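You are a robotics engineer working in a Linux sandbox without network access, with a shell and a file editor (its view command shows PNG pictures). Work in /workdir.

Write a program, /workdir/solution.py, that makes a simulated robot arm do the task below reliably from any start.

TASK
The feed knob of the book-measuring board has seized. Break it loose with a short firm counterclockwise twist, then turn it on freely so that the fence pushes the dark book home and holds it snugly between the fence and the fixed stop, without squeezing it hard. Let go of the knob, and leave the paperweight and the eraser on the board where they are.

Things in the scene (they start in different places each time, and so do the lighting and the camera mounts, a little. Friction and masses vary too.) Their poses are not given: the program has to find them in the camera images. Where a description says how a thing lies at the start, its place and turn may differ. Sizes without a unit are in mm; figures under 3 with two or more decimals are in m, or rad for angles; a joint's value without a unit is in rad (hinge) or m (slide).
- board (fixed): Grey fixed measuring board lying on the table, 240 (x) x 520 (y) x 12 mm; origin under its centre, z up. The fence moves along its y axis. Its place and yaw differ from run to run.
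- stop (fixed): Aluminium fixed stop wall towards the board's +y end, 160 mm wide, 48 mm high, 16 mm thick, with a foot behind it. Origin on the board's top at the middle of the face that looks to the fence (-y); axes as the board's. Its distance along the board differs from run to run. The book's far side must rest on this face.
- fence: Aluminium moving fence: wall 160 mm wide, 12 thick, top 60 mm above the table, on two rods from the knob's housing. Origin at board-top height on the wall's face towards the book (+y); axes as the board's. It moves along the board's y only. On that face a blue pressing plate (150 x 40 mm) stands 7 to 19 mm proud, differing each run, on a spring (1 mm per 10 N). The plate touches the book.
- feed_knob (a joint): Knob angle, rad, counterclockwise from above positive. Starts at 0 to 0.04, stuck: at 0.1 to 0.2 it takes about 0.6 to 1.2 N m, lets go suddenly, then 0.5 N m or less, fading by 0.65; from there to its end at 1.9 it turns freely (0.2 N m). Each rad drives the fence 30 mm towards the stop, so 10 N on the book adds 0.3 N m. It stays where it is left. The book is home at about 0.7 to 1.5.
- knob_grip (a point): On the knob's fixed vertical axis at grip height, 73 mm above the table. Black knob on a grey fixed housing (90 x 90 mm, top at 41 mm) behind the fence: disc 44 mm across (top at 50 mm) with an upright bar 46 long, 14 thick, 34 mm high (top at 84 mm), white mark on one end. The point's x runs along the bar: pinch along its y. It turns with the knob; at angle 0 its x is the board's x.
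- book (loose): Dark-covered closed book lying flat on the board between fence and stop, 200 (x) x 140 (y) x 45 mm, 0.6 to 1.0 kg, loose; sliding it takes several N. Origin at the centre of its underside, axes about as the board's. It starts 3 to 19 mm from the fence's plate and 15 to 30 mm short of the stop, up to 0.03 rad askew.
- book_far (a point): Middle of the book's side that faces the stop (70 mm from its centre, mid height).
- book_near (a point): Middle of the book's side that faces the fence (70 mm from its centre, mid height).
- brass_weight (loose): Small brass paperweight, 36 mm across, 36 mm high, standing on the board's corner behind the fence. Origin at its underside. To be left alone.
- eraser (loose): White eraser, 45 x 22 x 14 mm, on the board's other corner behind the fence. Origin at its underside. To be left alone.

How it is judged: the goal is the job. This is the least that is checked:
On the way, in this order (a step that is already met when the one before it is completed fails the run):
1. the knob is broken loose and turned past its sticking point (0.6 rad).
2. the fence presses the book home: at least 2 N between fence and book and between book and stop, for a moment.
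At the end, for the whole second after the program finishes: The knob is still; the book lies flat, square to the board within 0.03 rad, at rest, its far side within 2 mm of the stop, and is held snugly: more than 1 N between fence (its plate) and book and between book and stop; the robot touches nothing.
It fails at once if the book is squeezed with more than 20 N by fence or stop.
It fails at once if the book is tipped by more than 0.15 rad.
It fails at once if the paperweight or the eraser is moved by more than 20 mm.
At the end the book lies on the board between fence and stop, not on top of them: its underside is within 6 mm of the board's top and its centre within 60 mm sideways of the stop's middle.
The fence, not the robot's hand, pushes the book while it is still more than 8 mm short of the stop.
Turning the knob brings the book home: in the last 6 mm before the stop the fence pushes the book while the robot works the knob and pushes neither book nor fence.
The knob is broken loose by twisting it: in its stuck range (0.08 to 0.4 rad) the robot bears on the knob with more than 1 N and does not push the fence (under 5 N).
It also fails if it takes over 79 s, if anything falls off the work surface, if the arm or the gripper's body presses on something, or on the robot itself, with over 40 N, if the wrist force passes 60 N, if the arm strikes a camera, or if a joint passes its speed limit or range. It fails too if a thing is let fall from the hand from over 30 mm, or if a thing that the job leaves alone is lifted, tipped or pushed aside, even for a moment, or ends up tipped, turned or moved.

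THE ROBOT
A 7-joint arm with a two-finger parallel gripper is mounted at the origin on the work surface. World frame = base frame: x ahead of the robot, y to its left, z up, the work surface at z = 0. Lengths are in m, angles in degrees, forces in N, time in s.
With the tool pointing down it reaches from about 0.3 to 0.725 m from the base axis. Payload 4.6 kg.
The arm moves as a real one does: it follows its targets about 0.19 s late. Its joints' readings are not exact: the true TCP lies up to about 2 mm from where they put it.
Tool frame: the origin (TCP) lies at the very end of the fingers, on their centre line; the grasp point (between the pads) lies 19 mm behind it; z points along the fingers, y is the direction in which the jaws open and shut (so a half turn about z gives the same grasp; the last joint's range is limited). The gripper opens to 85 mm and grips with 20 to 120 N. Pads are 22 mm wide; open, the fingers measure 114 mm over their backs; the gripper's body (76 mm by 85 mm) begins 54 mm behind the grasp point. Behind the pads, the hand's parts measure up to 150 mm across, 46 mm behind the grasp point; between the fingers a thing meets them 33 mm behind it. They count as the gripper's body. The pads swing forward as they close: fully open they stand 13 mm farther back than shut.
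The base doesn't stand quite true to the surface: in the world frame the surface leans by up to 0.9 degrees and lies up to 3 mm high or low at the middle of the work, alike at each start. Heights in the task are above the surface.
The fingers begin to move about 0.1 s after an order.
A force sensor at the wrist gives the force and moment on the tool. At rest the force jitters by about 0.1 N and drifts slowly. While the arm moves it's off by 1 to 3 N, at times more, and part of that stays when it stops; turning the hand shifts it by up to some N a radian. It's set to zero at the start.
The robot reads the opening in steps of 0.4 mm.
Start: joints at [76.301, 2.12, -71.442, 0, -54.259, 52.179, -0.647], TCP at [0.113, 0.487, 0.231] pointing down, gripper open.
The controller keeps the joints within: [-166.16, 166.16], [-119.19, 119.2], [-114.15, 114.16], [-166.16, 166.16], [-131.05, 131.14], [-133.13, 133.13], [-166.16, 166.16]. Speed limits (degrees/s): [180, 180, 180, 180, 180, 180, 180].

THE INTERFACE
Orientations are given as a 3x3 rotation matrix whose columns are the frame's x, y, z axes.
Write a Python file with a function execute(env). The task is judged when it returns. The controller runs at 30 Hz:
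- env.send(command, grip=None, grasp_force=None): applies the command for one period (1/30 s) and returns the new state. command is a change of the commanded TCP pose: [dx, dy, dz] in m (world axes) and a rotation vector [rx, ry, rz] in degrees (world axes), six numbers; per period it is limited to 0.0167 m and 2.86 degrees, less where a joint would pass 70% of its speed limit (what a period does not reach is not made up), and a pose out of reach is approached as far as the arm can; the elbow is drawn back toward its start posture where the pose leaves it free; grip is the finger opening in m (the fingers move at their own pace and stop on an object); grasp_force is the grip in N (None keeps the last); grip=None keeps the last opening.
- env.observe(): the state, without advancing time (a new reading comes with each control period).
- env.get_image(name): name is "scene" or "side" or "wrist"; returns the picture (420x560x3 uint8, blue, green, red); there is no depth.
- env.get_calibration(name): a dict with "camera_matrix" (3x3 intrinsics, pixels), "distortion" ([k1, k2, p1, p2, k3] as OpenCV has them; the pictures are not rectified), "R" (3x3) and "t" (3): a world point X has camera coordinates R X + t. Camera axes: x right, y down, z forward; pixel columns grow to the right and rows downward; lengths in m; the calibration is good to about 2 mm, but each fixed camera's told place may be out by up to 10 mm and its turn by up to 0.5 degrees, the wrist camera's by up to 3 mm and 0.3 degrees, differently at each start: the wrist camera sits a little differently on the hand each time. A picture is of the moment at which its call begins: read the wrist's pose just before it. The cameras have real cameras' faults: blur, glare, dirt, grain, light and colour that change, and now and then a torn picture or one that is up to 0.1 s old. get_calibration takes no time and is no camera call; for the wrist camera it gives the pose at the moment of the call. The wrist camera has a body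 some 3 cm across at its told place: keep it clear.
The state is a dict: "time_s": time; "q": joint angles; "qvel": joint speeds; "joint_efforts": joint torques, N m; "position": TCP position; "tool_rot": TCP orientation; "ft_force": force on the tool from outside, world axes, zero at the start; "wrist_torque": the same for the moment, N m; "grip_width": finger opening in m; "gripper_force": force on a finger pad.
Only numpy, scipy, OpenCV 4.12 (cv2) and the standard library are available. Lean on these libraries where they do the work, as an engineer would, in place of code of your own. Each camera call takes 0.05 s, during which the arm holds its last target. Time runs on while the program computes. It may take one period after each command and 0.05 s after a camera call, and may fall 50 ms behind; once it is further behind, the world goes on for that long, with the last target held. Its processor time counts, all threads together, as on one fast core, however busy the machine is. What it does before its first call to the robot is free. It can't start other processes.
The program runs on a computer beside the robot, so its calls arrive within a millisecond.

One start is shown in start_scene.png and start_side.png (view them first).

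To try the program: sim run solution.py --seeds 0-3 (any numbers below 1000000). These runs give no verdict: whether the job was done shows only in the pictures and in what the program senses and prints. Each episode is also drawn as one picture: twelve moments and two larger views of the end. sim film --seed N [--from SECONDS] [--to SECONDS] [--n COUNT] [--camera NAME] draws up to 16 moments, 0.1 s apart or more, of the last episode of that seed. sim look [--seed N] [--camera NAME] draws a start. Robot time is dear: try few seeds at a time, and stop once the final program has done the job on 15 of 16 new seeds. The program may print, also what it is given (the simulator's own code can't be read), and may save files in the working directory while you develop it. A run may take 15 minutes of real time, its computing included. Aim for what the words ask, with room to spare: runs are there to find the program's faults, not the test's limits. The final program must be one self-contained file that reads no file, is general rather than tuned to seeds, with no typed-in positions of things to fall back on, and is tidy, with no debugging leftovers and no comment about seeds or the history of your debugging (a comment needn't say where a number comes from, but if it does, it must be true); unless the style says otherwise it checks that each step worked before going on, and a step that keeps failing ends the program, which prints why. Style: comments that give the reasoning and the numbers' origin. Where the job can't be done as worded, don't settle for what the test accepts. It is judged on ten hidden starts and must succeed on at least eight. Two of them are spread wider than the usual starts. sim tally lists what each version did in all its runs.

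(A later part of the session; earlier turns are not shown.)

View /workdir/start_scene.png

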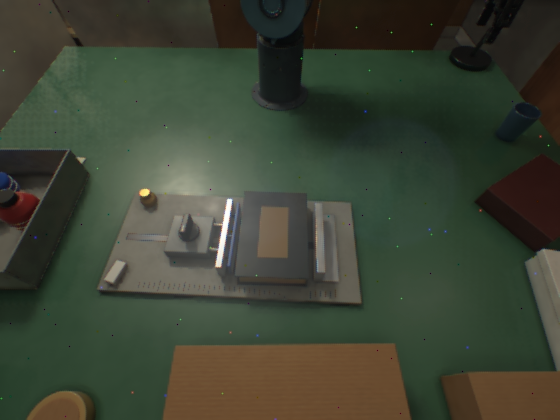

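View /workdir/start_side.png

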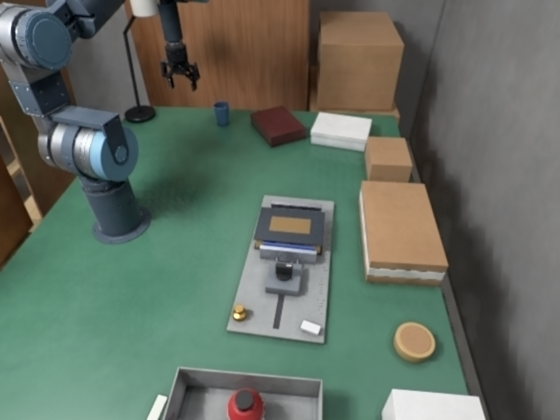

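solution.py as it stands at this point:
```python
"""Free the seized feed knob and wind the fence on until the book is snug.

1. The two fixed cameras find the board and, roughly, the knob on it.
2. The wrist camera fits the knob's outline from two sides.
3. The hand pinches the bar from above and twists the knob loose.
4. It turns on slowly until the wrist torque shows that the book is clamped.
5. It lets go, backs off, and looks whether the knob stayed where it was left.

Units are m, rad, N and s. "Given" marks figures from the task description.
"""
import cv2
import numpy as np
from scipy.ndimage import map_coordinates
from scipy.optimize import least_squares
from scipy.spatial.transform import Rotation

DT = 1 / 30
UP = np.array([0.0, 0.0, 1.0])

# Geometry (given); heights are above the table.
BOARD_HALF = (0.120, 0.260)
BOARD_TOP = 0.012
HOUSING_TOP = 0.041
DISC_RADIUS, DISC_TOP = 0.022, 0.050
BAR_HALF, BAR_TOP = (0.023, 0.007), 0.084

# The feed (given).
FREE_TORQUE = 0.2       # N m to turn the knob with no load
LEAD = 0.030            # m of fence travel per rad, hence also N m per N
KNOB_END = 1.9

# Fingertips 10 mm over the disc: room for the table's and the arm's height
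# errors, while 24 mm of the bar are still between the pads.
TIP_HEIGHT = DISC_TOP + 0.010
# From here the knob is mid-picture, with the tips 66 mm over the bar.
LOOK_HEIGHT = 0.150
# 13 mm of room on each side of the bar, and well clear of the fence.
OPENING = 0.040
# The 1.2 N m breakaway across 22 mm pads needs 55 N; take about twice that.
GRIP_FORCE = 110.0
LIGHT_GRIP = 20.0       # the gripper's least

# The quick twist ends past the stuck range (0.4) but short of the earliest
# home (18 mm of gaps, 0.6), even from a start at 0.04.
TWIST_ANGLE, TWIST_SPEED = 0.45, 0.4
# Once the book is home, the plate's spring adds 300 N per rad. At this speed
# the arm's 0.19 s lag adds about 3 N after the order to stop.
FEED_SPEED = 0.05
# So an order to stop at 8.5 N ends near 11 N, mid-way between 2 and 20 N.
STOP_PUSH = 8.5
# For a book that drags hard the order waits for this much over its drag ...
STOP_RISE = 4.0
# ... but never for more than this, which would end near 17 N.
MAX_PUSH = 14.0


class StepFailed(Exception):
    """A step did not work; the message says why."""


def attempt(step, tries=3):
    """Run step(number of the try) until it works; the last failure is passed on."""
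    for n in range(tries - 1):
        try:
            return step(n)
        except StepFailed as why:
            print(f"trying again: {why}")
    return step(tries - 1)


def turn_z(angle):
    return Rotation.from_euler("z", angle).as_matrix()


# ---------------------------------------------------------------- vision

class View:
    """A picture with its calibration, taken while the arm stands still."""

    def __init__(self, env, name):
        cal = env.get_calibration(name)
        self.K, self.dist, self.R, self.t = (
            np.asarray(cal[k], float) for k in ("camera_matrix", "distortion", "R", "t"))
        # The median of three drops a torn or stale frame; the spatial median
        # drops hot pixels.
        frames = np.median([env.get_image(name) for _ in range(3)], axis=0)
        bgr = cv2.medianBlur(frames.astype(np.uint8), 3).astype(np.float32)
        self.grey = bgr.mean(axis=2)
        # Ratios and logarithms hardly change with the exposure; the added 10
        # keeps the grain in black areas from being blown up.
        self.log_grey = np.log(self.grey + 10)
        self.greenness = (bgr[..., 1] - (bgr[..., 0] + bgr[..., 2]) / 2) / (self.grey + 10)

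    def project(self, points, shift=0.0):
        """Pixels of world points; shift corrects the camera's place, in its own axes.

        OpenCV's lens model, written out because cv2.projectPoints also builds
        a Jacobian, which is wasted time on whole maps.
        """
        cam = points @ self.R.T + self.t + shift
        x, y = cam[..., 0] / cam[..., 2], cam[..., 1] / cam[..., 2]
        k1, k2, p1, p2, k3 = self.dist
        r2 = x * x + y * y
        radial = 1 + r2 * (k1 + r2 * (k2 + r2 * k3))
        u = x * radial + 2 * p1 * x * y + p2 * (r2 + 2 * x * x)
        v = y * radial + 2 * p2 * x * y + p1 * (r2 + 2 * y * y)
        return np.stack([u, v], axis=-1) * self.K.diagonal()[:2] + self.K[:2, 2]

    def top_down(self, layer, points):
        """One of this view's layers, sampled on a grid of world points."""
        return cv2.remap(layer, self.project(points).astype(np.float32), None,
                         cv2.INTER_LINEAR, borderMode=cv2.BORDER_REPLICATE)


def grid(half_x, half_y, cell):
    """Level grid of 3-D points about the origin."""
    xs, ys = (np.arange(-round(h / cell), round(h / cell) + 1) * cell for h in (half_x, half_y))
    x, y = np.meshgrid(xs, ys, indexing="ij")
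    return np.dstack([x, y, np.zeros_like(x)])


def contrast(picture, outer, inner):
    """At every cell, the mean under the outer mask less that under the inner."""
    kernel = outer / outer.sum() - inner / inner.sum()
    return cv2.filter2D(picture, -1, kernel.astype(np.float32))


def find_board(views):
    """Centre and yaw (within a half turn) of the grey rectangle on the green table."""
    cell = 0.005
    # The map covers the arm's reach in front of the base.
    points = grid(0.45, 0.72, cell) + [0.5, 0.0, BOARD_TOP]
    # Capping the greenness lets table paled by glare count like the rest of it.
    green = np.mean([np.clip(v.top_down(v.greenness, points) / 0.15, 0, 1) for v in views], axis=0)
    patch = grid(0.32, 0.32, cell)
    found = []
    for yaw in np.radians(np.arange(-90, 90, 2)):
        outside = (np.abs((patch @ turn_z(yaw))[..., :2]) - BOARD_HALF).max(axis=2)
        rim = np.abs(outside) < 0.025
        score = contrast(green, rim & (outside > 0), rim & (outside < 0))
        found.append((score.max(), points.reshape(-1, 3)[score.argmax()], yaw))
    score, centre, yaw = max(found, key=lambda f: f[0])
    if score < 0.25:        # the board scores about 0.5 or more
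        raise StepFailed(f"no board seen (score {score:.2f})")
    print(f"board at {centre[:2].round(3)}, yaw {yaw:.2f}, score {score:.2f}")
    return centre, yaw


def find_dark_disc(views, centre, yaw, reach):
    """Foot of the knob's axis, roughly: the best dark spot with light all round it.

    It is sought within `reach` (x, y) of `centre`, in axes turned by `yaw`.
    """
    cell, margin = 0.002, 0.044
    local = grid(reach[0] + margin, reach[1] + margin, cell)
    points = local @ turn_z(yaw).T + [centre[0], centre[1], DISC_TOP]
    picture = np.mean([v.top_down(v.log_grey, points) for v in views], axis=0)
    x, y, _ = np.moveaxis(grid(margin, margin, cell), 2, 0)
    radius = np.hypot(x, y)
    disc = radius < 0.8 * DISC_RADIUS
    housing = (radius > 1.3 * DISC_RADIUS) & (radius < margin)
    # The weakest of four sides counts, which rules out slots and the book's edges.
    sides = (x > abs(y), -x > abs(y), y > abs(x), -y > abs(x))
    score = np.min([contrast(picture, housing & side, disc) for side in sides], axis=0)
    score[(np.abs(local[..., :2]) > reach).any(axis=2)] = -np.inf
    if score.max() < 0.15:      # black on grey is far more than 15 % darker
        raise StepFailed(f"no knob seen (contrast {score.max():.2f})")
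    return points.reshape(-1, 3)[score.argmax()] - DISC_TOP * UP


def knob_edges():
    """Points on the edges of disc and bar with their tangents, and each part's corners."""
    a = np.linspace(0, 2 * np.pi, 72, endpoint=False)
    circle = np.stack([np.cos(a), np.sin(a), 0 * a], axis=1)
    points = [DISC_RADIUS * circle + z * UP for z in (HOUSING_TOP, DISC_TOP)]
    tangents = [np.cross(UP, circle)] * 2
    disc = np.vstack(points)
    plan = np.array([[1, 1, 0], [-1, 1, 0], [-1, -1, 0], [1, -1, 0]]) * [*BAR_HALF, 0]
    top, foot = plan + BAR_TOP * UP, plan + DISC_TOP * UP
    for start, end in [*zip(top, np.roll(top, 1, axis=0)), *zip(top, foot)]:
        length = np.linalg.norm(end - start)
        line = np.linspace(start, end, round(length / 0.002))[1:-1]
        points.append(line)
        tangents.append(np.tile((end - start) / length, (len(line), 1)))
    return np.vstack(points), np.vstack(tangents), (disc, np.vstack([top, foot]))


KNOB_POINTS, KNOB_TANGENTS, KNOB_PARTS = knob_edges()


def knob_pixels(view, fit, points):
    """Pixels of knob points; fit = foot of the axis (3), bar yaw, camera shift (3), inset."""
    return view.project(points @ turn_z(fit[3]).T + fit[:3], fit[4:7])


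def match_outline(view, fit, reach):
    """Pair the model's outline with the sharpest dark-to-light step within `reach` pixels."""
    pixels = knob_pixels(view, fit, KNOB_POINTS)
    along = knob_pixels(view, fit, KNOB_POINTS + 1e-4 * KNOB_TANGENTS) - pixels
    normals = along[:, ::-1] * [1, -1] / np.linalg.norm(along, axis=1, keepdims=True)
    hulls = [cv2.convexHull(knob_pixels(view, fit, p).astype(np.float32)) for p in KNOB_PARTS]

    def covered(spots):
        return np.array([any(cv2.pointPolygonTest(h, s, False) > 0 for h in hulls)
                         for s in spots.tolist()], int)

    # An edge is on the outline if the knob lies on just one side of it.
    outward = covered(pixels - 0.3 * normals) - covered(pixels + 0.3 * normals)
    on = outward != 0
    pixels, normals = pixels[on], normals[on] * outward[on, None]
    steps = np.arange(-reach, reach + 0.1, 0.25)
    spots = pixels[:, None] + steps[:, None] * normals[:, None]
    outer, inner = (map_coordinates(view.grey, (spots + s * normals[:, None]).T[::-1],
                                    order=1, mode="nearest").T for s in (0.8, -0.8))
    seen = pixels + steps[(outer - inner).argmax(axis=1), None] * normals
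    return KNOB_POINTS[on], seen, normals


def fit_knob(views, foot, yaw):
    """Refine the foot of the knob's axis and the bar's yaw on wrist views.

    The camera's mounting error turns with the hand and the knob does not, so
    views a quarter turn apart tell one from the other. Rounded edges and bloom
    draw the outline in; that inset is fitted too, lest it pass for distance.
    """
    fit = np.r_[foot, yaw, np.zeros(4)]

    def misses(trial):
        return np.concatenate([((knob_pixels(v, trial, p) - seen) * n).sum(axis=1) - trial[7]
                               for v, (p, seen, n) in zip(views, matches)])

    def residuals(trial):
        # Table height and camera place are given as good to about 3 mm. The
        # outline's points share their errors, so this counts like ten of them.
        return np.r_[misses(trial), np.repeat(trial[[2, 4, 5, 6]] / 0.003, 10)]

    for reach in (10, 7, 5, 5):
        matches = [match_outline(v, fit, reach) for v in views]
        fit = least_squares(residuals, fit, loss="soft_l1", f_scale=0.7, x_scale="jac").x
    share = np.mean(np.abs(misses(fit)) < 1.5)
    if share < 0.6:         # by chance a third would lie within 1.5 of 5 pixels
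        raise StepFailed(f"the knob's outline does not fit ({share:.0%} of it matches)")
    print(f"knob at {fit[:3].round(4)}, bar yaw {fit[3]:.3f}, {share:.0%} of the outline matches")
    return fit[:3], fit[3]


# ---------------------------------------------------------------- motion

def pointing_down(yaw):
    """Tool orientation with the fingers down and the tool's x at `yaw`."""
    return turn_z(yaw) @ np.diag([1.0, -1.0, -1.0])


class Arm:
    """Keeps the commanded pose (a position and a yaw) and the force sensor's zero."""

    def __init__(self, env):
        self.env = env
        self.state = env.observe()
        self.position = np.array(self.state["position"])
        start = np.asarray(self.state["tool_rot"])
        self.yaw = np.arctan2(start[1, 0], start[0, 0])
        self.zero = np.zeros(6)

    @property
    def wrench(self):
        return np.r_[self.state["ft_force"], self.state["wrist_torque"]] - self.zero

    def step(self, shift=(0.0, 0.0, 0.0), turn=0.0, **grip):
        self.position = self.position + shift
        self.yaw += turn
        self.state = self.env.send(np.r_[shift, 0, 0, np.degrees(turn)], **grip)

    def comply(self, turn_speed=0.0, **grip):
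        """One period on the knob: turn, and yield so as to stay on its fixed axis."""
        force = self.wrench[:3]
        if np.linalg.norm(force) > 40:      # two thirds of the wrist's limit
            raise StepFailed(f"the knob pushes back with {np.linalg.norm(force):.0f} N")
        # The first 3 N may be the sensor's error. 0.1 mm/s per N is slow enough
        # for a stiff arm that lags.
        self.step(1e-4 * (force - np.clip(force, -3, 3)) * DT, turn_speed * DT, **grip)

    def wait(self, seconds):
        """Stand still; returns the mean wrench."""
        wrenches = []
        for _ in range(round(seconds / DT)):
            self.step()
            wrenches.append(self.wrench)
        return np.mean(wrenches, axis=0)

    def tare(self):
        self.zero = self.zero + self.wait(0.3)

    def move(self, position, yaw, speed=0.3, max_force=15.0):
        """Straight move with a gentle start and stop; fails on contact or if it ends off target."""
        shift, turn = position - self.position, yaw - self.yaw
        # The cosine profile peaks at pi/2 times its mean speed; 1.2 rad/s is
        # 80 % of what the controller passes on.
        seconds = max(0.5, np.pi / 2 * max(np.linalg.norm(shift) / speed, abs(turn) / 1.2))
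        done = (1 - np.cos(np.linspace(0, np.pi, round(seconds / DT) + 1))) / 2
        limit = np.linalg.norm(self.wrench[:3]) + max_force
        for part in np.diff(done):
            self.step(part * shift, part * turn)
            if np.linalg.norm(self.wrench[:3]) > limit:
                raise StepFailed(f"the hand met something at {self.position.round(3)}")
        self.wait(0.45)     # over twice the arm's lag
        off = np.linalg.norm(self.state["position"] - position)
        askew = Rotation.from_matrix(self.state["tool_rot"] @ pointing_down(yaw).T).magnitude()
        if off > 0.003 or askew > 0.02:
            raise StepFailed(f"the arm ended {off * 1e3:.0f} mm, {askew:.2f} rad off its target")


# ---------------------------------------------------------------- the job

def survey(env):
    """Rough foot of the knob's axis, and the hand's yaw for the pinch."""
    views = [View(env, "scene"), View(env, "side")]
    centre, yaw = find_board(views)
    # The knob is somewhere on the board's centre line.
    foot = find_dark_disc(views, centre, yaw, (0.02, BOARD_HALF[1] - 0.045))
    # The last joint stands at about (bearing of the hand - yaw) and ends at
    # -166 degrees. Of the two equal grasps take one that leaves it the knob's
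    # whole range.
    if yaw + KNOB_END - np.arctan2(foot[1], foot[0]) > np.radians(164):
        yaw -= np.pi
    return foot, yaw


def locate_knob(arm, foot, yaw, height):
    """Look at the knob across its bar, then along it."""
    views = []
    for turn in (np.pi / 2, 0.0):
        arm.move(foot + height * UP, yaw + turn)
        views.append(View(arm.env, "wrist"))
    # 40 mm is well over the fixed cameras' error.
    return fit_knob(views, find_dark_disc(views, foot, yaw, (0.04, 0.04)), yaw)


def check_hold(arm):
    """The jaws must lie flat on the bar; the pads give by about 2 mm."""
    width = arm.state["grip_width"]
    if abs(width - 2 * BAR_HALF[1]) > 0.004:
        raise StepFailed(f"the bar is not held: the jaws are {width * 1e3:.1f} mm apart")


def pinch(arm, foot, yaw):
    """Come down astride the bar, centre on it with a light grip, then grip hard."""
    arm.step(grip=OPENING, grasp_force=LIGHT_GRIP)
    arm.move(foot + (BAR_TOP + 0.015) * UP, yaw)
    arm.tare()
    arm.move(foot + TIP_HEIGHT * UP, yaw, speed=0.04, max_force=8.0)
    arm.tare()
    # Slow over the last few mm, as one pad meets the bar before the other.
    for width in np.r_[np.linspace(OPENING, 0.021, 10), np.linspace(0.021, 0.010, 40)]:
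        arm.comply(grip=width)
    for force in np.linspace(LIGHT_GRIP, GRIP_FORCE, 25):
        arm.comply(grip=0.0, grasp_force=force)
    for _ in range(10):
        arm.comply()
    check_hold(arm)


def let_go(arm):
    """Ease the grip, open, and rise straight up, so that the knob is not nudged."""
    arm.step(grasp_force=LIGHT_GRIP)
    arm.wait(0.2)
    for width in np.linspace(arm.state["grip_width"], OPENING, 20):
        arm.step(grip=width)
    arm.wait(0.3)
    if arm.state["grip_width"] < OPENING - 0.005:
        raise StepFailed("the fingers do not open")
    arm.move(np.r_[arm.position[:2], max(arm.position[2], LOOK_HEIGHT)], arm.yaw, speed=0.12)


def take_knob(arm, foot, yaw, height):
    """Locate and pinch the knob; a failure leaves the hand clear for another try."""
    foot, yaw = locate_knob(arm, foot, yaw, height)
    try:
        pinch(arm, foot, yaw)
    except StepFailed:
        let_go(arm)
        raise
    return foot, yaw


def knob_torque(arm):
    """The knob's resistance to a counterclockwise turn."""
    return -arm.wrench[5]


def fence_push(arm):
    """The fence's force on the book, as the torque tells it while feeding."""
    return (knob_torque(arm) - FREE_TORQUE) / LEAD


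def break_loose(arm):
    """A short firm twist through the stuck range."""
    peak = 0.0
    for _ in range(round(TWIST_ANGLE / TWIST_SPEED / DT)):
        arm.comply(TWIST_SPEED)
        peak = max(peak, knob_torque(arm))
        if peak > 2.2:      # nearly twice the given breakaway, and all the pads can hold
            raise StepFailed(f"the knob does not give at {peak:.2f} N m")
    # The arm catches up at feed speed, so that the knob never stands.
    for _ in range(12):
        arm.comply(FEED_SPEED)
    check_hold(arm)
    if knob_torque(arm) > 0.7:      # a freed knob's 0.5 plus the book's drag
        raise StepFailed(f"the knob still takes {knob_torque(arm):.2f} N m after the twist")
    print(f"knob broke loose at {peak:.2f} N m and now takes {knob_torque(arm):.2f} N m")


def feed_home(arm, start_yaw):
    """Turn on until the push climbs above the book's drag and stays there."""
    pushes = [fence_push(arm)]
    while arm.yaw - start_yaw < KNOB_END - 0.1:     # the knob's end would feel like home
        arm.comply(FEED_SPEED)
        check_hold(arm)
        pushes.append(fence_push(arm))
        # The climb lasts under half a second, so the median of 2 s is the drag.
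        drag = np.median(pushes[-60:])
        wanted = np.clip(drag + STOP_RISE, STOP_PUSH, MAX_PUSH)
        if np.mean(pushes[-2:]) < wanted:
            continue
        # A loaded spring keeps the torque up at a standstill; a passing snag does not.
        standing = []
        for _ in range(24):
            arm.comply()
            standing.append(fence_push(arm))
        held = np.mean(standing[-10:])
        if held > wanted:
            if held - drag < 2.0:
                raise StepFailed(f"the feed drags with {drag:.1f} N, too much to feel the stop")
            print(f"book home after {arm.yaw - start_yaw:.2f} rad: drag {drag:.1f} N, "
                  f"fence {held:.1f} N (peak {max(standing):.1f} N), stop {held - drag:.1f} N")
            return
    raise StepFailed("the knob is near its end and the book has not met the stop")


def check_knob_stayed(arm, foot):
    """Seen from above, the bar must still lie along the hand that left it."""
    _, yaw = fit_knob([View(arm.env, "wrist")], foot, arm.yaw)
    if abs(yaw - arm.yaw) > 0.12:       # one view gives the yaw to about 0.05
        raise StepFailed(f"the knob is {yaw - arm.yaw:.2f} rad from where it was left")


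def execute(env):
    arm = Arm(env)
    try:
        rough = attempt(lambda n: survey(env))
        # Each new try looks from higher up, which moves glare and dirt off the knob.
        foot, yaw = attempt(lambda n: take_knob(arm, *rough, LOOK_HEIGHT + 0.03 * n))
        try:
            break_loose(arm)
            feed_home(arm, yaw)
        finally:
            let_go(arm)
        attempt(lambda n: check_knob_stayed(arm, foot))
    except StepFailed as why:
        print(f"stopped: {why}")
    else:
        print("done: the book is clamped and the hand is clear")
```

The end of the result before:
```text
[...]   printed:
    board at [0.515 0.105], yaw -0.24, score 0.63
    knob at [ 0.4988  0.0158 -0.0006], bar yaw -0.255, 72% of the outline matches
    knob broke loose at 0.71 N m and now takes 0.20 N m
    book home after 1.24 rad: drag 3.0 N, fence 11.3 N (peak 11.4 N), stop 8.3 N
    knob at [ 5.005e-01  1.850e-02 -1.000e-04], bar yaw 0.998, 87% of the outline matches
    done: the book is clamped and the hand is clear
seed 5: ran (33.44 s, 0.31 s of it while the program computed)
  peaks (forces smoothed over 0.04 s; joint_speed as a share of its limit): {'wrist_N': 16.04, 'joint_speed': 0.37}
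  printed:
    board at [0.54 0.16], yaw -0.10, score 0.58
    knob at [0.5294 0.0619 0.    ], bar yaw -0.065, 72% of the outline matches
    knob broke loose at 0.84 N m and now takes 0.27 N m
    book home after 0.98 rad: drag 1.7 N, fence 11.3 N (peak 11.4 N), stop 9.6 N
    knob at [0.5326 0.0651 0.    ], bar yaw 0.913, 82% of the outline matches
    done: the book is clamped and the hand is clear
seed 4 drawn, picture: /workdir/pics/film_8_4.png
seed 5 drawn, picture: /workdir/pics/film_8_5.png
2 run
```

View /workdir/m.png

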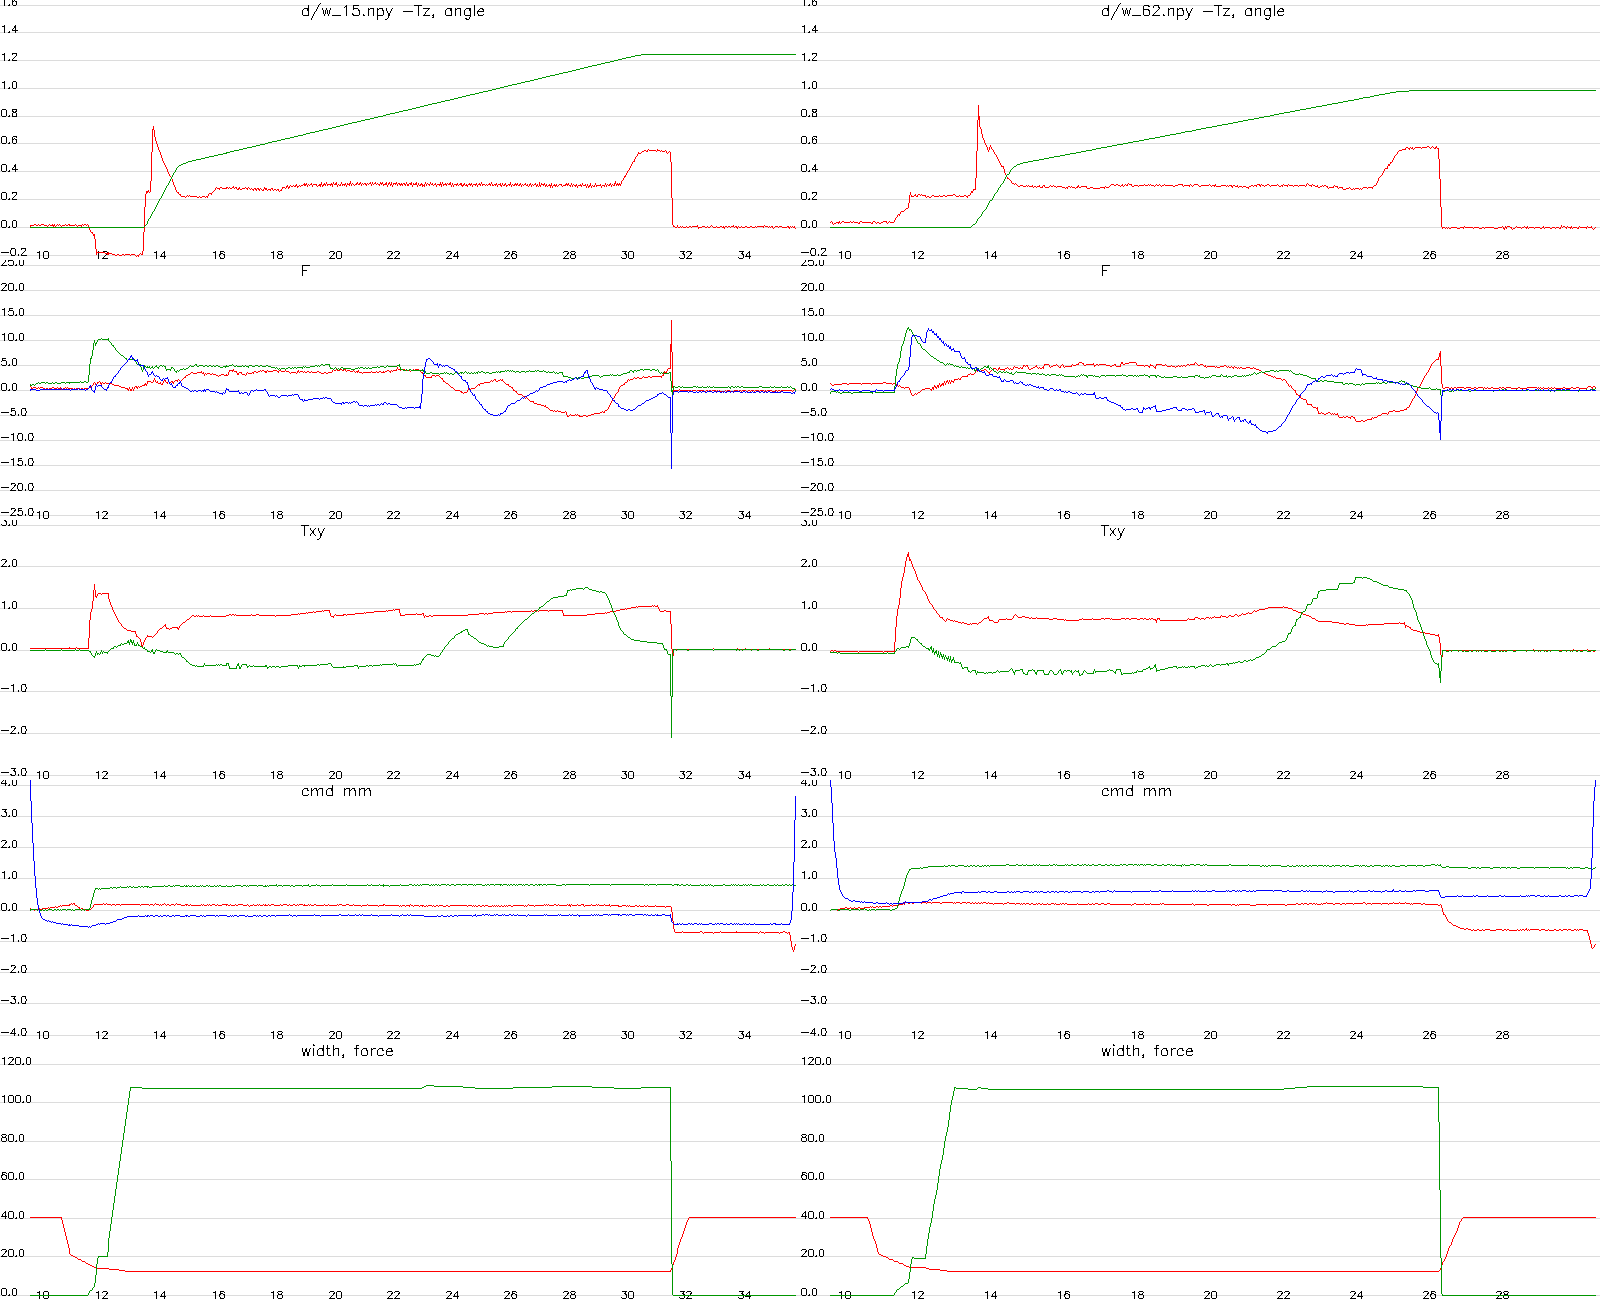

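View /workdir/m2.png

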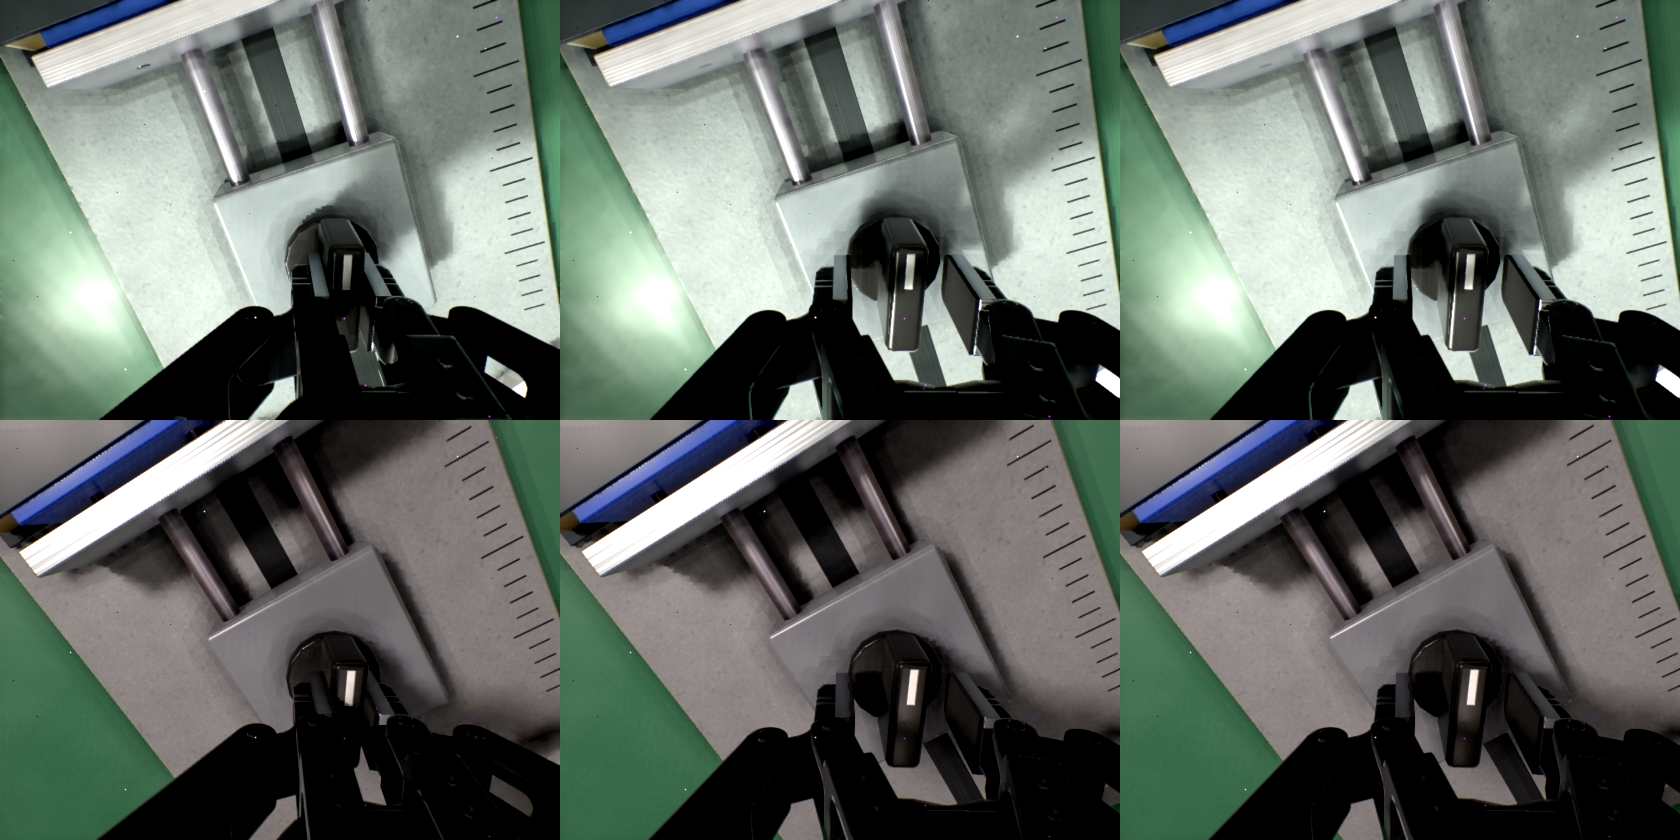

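```bash
cd /workdir; cat > t2.py <<'E'
import cv2,numpy as np
np.set_printoptions(precision=2,suppress=True,linewidth=160)
R={'15':dict(fence=(25,45,110,95),hous=(205,175,240,215),hous2=(370,125,405,160),plate=(40,0,140,28)),'62':dict(fence=(12,115,90,165),hous=(200,200,235,235),hous2=(355,118,390,150),plate=(20,30,120,72))}
for n,rs in R.items():
    im=cv2.imread(f'd/rel_{n}.png',0).astype(np.float32);I=[im[:,i*560:(i+1)*560].copy() for i in range(3)]
    for k,(x0,y0,x1,y1) in rs.items():
        o=[]
        for j in(1,2):
            w=np.float32([[1,0,x0],[0,1,y0]]);_,w=cv2.findTransformECC(I[0][y0:y1,x0:x1].copy(),I[j],w,cv2.MOTION_TRANSLATION,(3,100,1e-6),None,1);o.append(w[:,2]-[x0,y0])
        print(n,k,*o)
    L=np.load(f'd/w_{n}.npy');i=np.where(L[:,16]>50)[0][-1];print(L[i-10:i+5][:,[0,3,4,5,8,15,16]])
E
python3 t2.py; sim film --seed 5 --from 4 --to 8 --n 4 --camera wrist;
```

```text
15 fence [ 2.4  -0.81] [ 2.4  -0.81]
15 hous [ 1.52 -0.99] [ 1.51 -1.  ]
15 hous2 [ 2.24 -0.87] [ 2.22 -0.86]
15 plate [-8.47  2.84] [-8.39  2.8 ]
[[ 31.35   2.79   3.27  -0.72  -0.55  11.97 107.85]
 [ 31.38   2.58   3.41  -0.65  -0.55  11.97 107.86]
 [ 31.42   2.8    3.28  -0.49  -0.55  11.97 107.87]
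 [ 31.45   2.94   3.42  -0.62  -0.54  11.97 107.87]
 [ 31.48   3.61   3.3   -0.94  -0.55  11.97 107.85]
 [ 31.52   3.51   3.39  -0.99  -0.55  11.97 107.85]
 [ 31.55   3.48   3.3   -1.04  -0.55  11.97 107.85]
 [ 31.58   3.83   3.25  -1.2   -0.53  11.97 107.82]
 [ 31.62   4.38   3.35  -1.51  -0.54  11.97 107.8 ]
 [ 31.65   4.31   3.49  -1.46  -0.55  11.97 107.8 ]
 [ 31.68   4.32   3.48  -1.47  -0.54  11.97 107.8 ]
 [ 31.72  13.85   0.15 -15.65  -0.4   13.38  31.8 ]
 [ 31.75   1.38  -0.91  -1.58  -0.03  14.78   0.95]
 [ 31.78  -0.33   0.64  -0.41  -0.    16.19   0.  ]
 [ 31.82  -0.19   0.62  -0.26  -0.    17.6    0.  ]]
62 fence [ 2.44 -0.6 ] [ 2.43 -0.65]
62 hous [ 1.13 -1.2 ] [ 1.15 -1.19]
62 hous2 [ 2.06 -1.1 ] [ 2.09 -1.15]
62 plate [-0.27 -0.88] [-0.28 -0.87]
[[ 26.09   3.17   0.3   -3.07  -0.58  11.97 108.05]
 [ 26.12   3.58   0.29  -3.35  -0.58  11.97 108.02]
 [ 26.16   4.06   0.42  -3.53  -0.57  11.97 107.98]
 [ 26.19   4.49   0.21  -3.7   -0.57  11.97 107.95]
 [ 26.23   5.02   0.14  -3.97  -0.58  11.97 107.92]
 [ 26.26   5.33   0.08  -4.13  -0.58  11.97 107.88]
 [ 26.29   5.7    0.15  -4.47  -0.57  11.97 107.85]
 [ 26.32   5.96   0.1   -4.59  -0.57  11.97 107.82]
 [ 26.36   6.03   0.25  -4.64  -0.58  11.97 107.83]
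 [ 26.39   6.01   0.09  -4.53  -0.57  11.97 107.83]
 [ 26.43   6.07   0.17  -4.6   -0.57  11.97 107.83]
 [ 26.46   7.68   0.15  -9.93  -0.28  13.38  37.37]
 [ 26.49   2.19  -1.84  -2.46  -0.02  14.78   1.15]
 [ 26.52   0.49  -0.22  -0.17   0.01  16.19   0.  ]
 [ 26.56   0.39  -0.2   -0.09  -0.    17.6    0.  ]]
picture: /workdir/pics/part_0_5.png
```

```bash
cd /workdir; python3 - <<'E'
s=open('solution.py').read()
s=s.replace('''    arm.step(grasp_force=LIGHT_GRIP)
    arm.wait(0.2)
    for width in np.linspace(arm.state["grip_width"], OPENING, 20):
        arm.step(grip=width)
''','''    # The first 3 mm, in which the pads unload, take most of a second.
    shut = arm.state["grip_width"]
    for width in np.r_[np.linspace(shut, shut + 0.003, 25), np.linspace(shut + 0.003, OPENING, 12)]:
        arm.step(grip=width)
''')
s=s.replace('''def check_knob_stayed(''','''def hand_over(arm):
    """Ease back until the knob's own friction bears the spring.

    That friction holds about 7 N (0.2 N m). Dropped under more, the knob would
    spring back, and could overshoot and leave the book slack.
    """
    home = arm.yaw
    while knob_torque(arm) > 0.06:      # the arm's lag takes off most of the rest
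        if home - arm.yaw > 0.05:       # 15 N of spring
            raise StepFailed("the knob does not hold by itself")
        arm.comply(-0.015)
    arm.wait(0.3)
    print(f"eased back {home - arm.yaw:.3f} rad; the hand still bears {knob_torque(arm):.2f} N m")


def check_knob_stayed(''')
s=s.replace("            feed_home(arm, yaw)\n","            feed_home(arm, yaw)\n            hand_over(arm)\n")
s=s.replace('''print(f"knob at {fit[:3].round(4)}, bar yaw {fit[3]:.3f}, {share:.0%} of the outline matches")''','''print(f"knob at {(fit[:3] * 1e3).round(1)} mm, bar yaw {fit[3]:.3f}, outline match {share:.0%}")''')
open('solution.py','w').write(s)
w=open('wrap.txt').read()
w=w.replace("    let_go=lg\n","    let_go=lg\n    global View\n    V=View;vs=[]\n    def View(e,n):\n        v=V(e,n);vs.append(v.__dict__);return v\n").replace("let_go=_let\n","let_go=_let; View=V\n")
w+="    import pickle;pickle.dump(vs,open('d/vs_%s.pkl'%n,'wb'))\n"
open('wrap.txt','w').write(w)
E
rm d/w_* d/rel_*; cat solution.py wrap.txt > p3.py; sim run p3.py --seeds 5-6; cat > t3.py <<'E'
import numpy as np,glob,pickle
from solution import *; import solution
np.set_printoptions(precision=4,suppress=True,linewidth=160)
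for f in sorted(glob.glob('d/w_*')):
    L=np.load(f);i=np.where(-L[:,8]>.45)[0][-1];L[:,2]-=L[:,2].max();print(f);print(L[i-60:i+110:4][:,[0,2,8,3,4,5,15,16]])
ls=solution.least_squares;last={}
def spy(*a,**k):
    r=ls(*a,**k);last['x']=r.x;return r
solution.least_squares=spy
rows=[]
for f in sorted(glob.glob('d/vs_*')):
    vs=[]
    for d in pickle.load(open(f,'rb')): v=View.__new__(View);v.__dict__=d;vs.append(v)
    c,a=find_board(vs[:2]);k=find_dark_disc(vs[:2],c,a,(.02,.215));fit_knob(vs[2:4],find_dark_disc(vs[2:4],k,a,(.04,.04)),a);print(last['x']);row=[]
    for v in vs[2:4]:
        p,seen,n=match_outline(v,last['x'],5);px=knob_pixels(v,last['x'],p);o=px.mean(0).astype(int)-60
        im=cv2.cvtColor(cv2.resize(v.grey[o[1]:o[1]+120,o[0]:o[0]+120].astype(np.uint8),None,fx=4,fy=4,interpolation=cv2.INTER_CUBIC),8)
        for Q,col in((px,(0,0,255)),(seen,(0,255,0))):
            for q in Q: cv2.circle(im,tuple(((q-o+.5)*4).astype(int).tolist()),1,col,-1)
        row.append(im)
    rows.append(np.hstack(row))
cv2.imwrite('m.png',np.vstack(rows))
E
python3 t3.py
```

View /workdir/m.png

```text
seed 5: ran (35.41 s, 0.31 s of it while the program computed)
  peaks (forces smoothed over 0.04 s; joint_speed as a share of its limit): {'wrist_N': 16.04, 'joint_speed': 0.37}
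  printed:
    board at [0.54 0.16], yaw -0.10, score 0.58
    knob at [529.4  61.9   0. ] mm, bar yaw -0.065, outline match 72%
    knob broke loose at 0.84 N m and now takes 0.27 N m
    book home after 0.98 rad: drag 1.7 N, fence 11.3 N (peak 11.4 N), stop 9.6 N
    eased back 0.020 rad; the hand still bears 0.04 N m
    knob at [532.6  65.    0. ] mm, bar yaw 0.914, outline match 82%
    done: the book is clamped and the hand is clear
seed 6: ran (37.1 s, 0.33 s of it while the program computed)
  peaks (forces smoothed over 0.04 s; joint_speed as a share of its limit): {'wrist_N': 22.21, 'joint_speed': 0.37}
  printed:
    board at [0.58 0.07], yaw -0.07, score 0.66
    knob at [567.5 -27.3   0. ] mm, bar yaw -0.058, outline match 81%
    knob broke loose at 0.78 N m and now takes 0.31 N m
    book home after 1.06 rad: drag 4.0 N, fence 10.9 N (peak 11.2 N), stop 6.9 N
    eased back 0.015 rad; the hand still bears 0.04 N m
    knob at [ 5.689e+02 -2.700e+01 -1.000e-01] mm, bar yaw 1.024, outline match 86%
    done: the book is clamped and the hand is clear
seed 5 drawn, picture: /workdir/pics/film_10_5.png
seed 6 drawn, picture: /workdir/pics/film_10_6.png
2 run
d/w_27.npy
[[ 26.2333  -0.0564  -0.2895  -2.5991   4.3007   3.4781  11.968  109.6503]
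 [ 26.3667  -0.0499  -0.2877  -2.5834   4.2947   3.4074  11.968  109.6541]
 [ 26.5     -0.0432  -0.2851  -2.7398   4.165    3.5461  11.968  109.6561]
 [ 26.6333  -0.0366  -0.2871  -2.6451   4.2778   3.7959  11.968  109.6585]
 [ 26.7667  -0.03    -0.2752  -2.4893   4.2975   3.8223  11.968  109.6621]
 [ 26.9     -0.0235  -0.3238  -2.736    4.2053   3.818   11.968  109.6721]
 [ 27.0333  -0.017   -0.3789  -2.7085   3.989    3.8234  11.968  109.735 ]
 [ 27.1667  -0.0106  -0.416   -2.4535   4.0622   3.9603  11.968  109.7875]
 [ 27.3     -0.0042  -0.4707  -2.6074   4.0656   4.0711  11.968  109.8232]
 [ 27.4333  -0.0011  -0.4965  -2.5251   4.1442   3.8386  11.968  109.8379]
 [ 27.5667  -0.0002  -0.493   -2.6317   4.1559   3.9388  11.968  109.8417]
 [ 27.7     -0.0001  -0.4876  -2.5525   4.1211   3.9927  11.968  109.8407]
 [ 27.8333  -0.0001  -0.498   -2.606    4.0191   4.0885  11.968  109.8409]
 [ 27.9667  -0.0001  -0.4969  -2.5349   4.187    3.9711  11.968  109.841 ]
 [ 28.1     -0.      -0.4923  -2.3995   4.1091   3.9397  11.968  109.8407]
 [ 28.2333  -0.0001  -0.4906  -2.5796   4.0851   3.861   11.968  109.8348]
 [ 28.3667  -0.0014  -0.2988  -2.4338   4.2754   4.1173  11.968  109.7394]
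 [ 28.5     -0.0031  -0.1855  -2.7188   4.0361   3.9705  11.968  109.7278]
 [ 28.6333  -0.0051  -0.0649  -2.8743   1.9108   3.3409  11.968  109.6325]
 [ 28.7667  -0.0077  -0.053   -3.2292  -1.1363   3.267   11.968  109.6295]
 [ 28.9     -0.01    -0.031   -3.4243  -2.5657   2.4524  11.968  109.533 ]
 [ 29.0333  -0.0119  -0.0202  -3.2559  -3.6052   2.1595  11.968  109.4492]
 [ 29.1667  -0.0136  -0.0117  -3.3125  -4.3952   2.0321  11.968  109.4296]
 [ 29.3     -0.0144  -0.0116  -3.5025  -4.3442   1.9989  11.968  109.4303]
 [ 29.4833  -0.0146  -0.0162  -3.3872  -4.3761   2.0806  11.968  109.4312]
 [ 29.6167  -0.0147  -0.0271  -1.6928  -4.5377 -15.7943  12.672   71.9895]
 [ 29.75    -0.0147  -0.0305  -0.7413  -5.7915 -19.5918  13.024   49.4189]
 [ 29.8833  -0.0146  -0.0237  -0.302   -5.52   -20.967   13.376   27.3722]
 [ 30.0167  -0.0146  -0.01    -0.9082  -5.3394 -17.0329  13.728    7.8158]
 [ 30.15    -0.0142  -0.0033  -0.4938  -0.2245  -0.3397  14.432    0.2588]
 [ 30.2833  -0.0139   0.0001   0.3225  -0.2308   0.1382  14.784    0.    ]
 [ 30.4167  -0.014   -0.0002   0.0576  -0.3309   0.0773  19.36     0.    ]
 [ 30.55    -0.014    0.0021   0.1859  -0.4411   0.1243  28.16     0.    ]
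 [ 30.6833  -0.014   -0.0052   0.0387  -0.2427   0.1857  37.312    0.    ]
 [ 30.8167  -0.0141  -0.0084   0.1248  -0.3966   0.0092  40.128    0.    ]
 [ 31.      -0.0141  -0.0016   0.0825  -0.2109   0.1282  40.128    0.    ]
 [ 31.1333  -0.0141   0.0025   0.0095  -0.3375   0.1457  40.128    0.    ]
 [ 31.2667  -0.0141  -0.0017   0.1294  -0.265    0.1627  40.128    0.    ]
 [ 31.4     -0.0141   0.0045   0.1037  -0.2269   0.0846  40.128    0.    ]
 [ 31.5333  -0.0141  -0.0019   0.0015  -0.2557   0.1275  40.128    0.    ]
 [ 31.6667  -0.0141  -0.013    0.061   -0.3199   0.0543  40.128    0.    ]
 [ 31.8     -0.014    0.0001  -0.0411  -0.2143   0.2114  40.128    0.    ]
 [ 31.9333  -0.0141   0.0004  -0.0117  -0.2881   0.0777  40.128    0.    ]]
d/w_62.npy
[[ 24.3417  -0.0525  -0.2762  -6.1757   1.312    2.8498  11.968  108.4655]
 [ 24.475   -0.0459  -0.2777  -5.9361   1.2333   2.6455  11.968  108.4735]
 [ 24.6083  -0.0393  -0.2771  -5.5746   1.3979   2.4132  11.968  108.4242]
 [ 24.7417  -0.0327  -0.3238  -5.2335   1.3737   2.1159  11.968  108.3985]
 [ 24.875   -0.0262  -0.3831  -4.7889   1.4277   2.0285  11.968  108.4575]
 [ 25.0083  -0.0196  -0.4237  -4.8047   1.5898   1.7652  11.968  108.5189]
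 [ 25.1417  -0.0131  -0.4739  -4.3436   1.4063   1.6893  11.968  108.5792]
 [ 25.275   -0.0066  -0.5243  -4.2694   1.469    1.4752  11.968  108.6434]
 [ 25.4083  -0.0025  -0.5516  -4.0695   1.8505   1.3168  11.968  108.6586]
 [ 25.5417  -0.001   -0.5758  -3.9689   1.4078   1.4086  11.968  108.6436]
 [ 25.675   -0.0004  -0.5655  -2.4456   0.9163   0.6179  11.968  108.5545]
 [ 25.8083  -0.0002  -0.5749  -0.6603   0.6177  -0.7331  11.968  108.3844]
 [ 25.9417  -0.0001  -0.5693   1.3189   0.3643  -1.8371  11.968  108.2211]
 [ 26.075   -0.      -0.5869   2.958    0.4613  -2.8328  11.968  108.0706]
 [ 26.2083  -0.      -0.5761   4.7217   0.2965  -3.733   11.968  107.9315]
 [ 26.3417  -0.0013  -0.4583   5.8589  -0.0473  -4.4296  11.968  107.6549]
 [ 26.475   -0.003   -0.3581   5.86    -0.1241  -4.5779  11.968  107.4623]
 [ 26.6083  -0.0047  -0.2628   5.7838  -0.0895  -4.4657  11.968  107.3461]
 [ 26.7417  -0.0064  -0.1636   5.7255  -0.3367  -4.4858  11.968  107.2647]
 [ 26.875   -0.0083  -0.14     5.641   -0.1694  -4.4239  11.968  107.2492]
 [ 27.0083  -0.0103  -0.1325   5.6866  -0.0428  -4.612   11.968  107.2404]
 [ 27.1417  -0.0122  -0.1196   5.7732  -0.0855  -4.6073  11.968  107.2346]
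 [ 27.275   -0.0142  -0.0991   5.5299  -0.0821  -4.614   11.968  107.2289]
 [ 27.4083  -0.0162  -0.0769   5.6719  -0.2616  -4.5446  11.968  107.2246]
 [ 27.5417  -0.0174  -0.076    5.5495  -0.1363  -4.5827  11.968  107.222 ]
 [ 27.725   -0.0178  -0.0759   5.5375  -0.0702  -4.6684  11.968  107.222 ]
 [ 27.8583  -0.0179  -0.0726   5.5813  -0.2795  -4.5922  11.968  107.2224]
 [ 27.9917  -0.018   -0.0823   7.3072  -0.2848 -10.6159  12.672   62.6743]
 [ 28.125   -0.018   -0.0666   7.8161   0.1115 -12.4745  13.376   41.5879]
 [ 28.2583  -0.018   -0.0947   6.4292  -0.2862 -11.6721  13.728   22.4992]
 [ 28.3917  -0.0179  -0.0508   4.2456  -0.72    -7.9979  14.08     6.4793]
 [ 28.525   -0.0187   0.0022   1.6268  -0.5045  -1.0419  14.432    0.5946]
 [ 28.6583  -0.0191  -0.0021   1.8636  -0.0323  -0.0818  15.136    0.5223]
 [ 28.7917  -0.0194  -0.0028   0.3142  -0.1696   0.0809  23.584    0.    ]
 [ 28.925   -0.0195   0.0071   0.3352  -0.2701   0.0396  32.736    0.    ]
 [ 29.0583  -0.0196   0.001    0.4253  -0.2822  -0.0384  40.128    0.    ]
 [ 29.1917  -0.0197  -0.005    0.1807  -0.1636   0.0029  40.128    0.    ]
 [ 29.375   -0.0197   0.003    0.3073  -0.1198   0.0202  40.128    0.    ]
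 [ 29.5083  -0.0198   0.0074   0.3928  -0.0598  -0.0201  40.128    0.    ]
 [ 29.6417  -0.0198   0.0018   0.2586  -0.1502   0.0406  40.128    0.    ]
 [ 29.775   -0.0198   0.0099   0.1482  -0.2142   0.0229  40.128    0.    ]
 [ 29.9083  -0.0197  -0.0016   0.1787  -0.2193   0.1313  40.128    0.    ]
 [ 30.0417  -0.0198   0.0127   0.3174  -0.1982  -0.0103  40.128    0.    ]]
board at [0.58 0.07], yaw -0.07, score 0.66
knob at [567.5 -27.3   0. ] mm, bar yaw -0.058, outline match 81%
[ 0.5675 -0.0273  0.     -0.0576  0.0012 -0.001  -0.0003  1.646 ]
board at [0.54 0.16], yaw -0.10, score 0.58
knob at [529.4  61.9   0. ] mm, bar yaw -0.065, outline match 72%
[ 0.5294  0.0619  0.     -0.0655  0.0009 -0.0043 -0.0007  1.6005]
```

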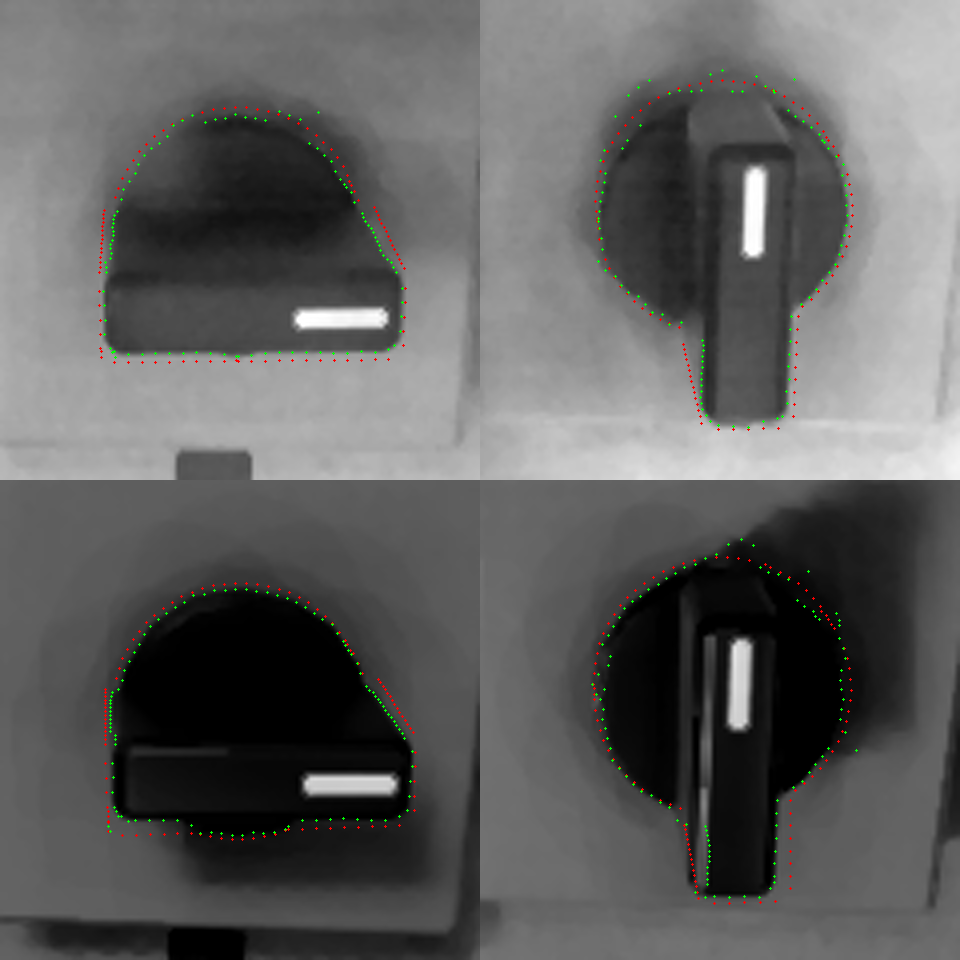

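```bash
cd /workdir; python3 - <<'E'
s=open('solution.py').read()
def rep(a,b):
    global s
    assert s.count(a)==1,a
    s=s.replace(a,b)
rep("5. It lets go, backs off, and looks whether the knob stayed where it was left.","5. It eases off until the knob holds by itself, lets go, rises, and looks\n   whether the knob stayed where it was left.")
rep("KNOB_END = 1.9\n","SPRING = 300.0          # N per rad once the book is home: 10 N per mm of the lead\nKNOB_END = 1.9\n")
rep("""# Once the book is home, the plate's spring adds 300 N per rad. At this speed
# the arm's 0.19 s lag adds about 3 N after the order to stop.""","""# At this speed the arm's 0.19 s lag loads the spring by about 3 N more after
# the order to stop.""")
rep("    if share < 0.6:         # by chance a third would lie within 1.5 of 5 pixels\n","    # Shadows and highlights spoil up to a third of a true outline, and by\n    # chance about a third of a false one lies within 1.5 of the 5 pixels.\n    if share < 0.5:\n")
rep('''print(f"knob at {(fit[:3] * 1e3).round(1)} mm, bar yaw {fit[3]:.3f}, outline match {share:.0%}")''','''print(f"knob at ({fit[0]:.4f}, {fit[1]:.4f}), bar yaw {fit[3]:.3f}, outline match {share:.0%}")''')
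rep('''print(f"board at {centre[:2].round(3)},''','''print(f"board at ({centre[0]:.3f}, {centre[1]:.3f}),''')
rep('"""Ease the grip, open, and rise straight up,','"""Open slowly and rise straight up,')
rep('''above the book's drag and stays there."""''','''above the book's drag and stays there; returns it."""''')
rep('''stop {held - drag:.1f} N")
            return
''','''stop {held - drag:.1f} N")
            return held
''')
rep("def hand_over(arm):","def hand_over(arm, push):")
rep('''        if home - arm.yaw > 0.05:       # 15 N of spring
            raise StepFailed("the knob does not hold by itself")''','''        if push - SPRING * (home - arm.yaw) < 2.0:      # hardly any clamp would be left
            raise StepFailed("the knob does not hold by itself")''')
rep("            feed_home(arm, yaw)\n            hand_over(arm)\n","            push = feed_home(arm, yaw)\n            hand_over(arm, push)\n")
open('solution.py','w').write(s)
E
(cat solution.py; cat <<'E'

_s=survey;_p=pinch;cnt=[]
def survey(env):
    f,y=_s(env);return f,y-np.pi
def pinch(arm,f,y):
    cnt.append(1);_p(arm,f+(.04*UP if len(cnt)==1 else 0),y)
E
) > p4.py; sim run p4.py --seeds 1
```

```text
seed 1: ran (45.43 s, 0.32 s of it while the program computed)
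  peaks (forces smoothed over 0.04 s; joint_speed as a share of its limit): {'wrist_N': 13.63, 'joint_speed': 0.38}
  printed:
    board at (0.560, -0.035), yaw 0.28, score 0.57
    knob at (0.5807, -0.1258), bar yaw -2.822, outline match 82%
    trying again: the bar is not held: the jaws are 0.0 mm apart
    knob at (0.5805, -0.1259), bar yaw -2.823, outline match 89%
    knob broke loose at 0.74 N m and now takes 0.30 N m
    book home after 0.88 rad: drag 3.9 N, fence 11.2 N (peak 11.6 N), stop 7.3 N
    eased back 0.019 rad; the hand still bears 0.04 N m
    knob at (0.5821, -0.1271), bar yaw -1.958, outline match 93%
    done: the book is clamped and the hand is clear
seed 1 drawn, picture: /workdir/pics/film_11_1.png
1 run
```

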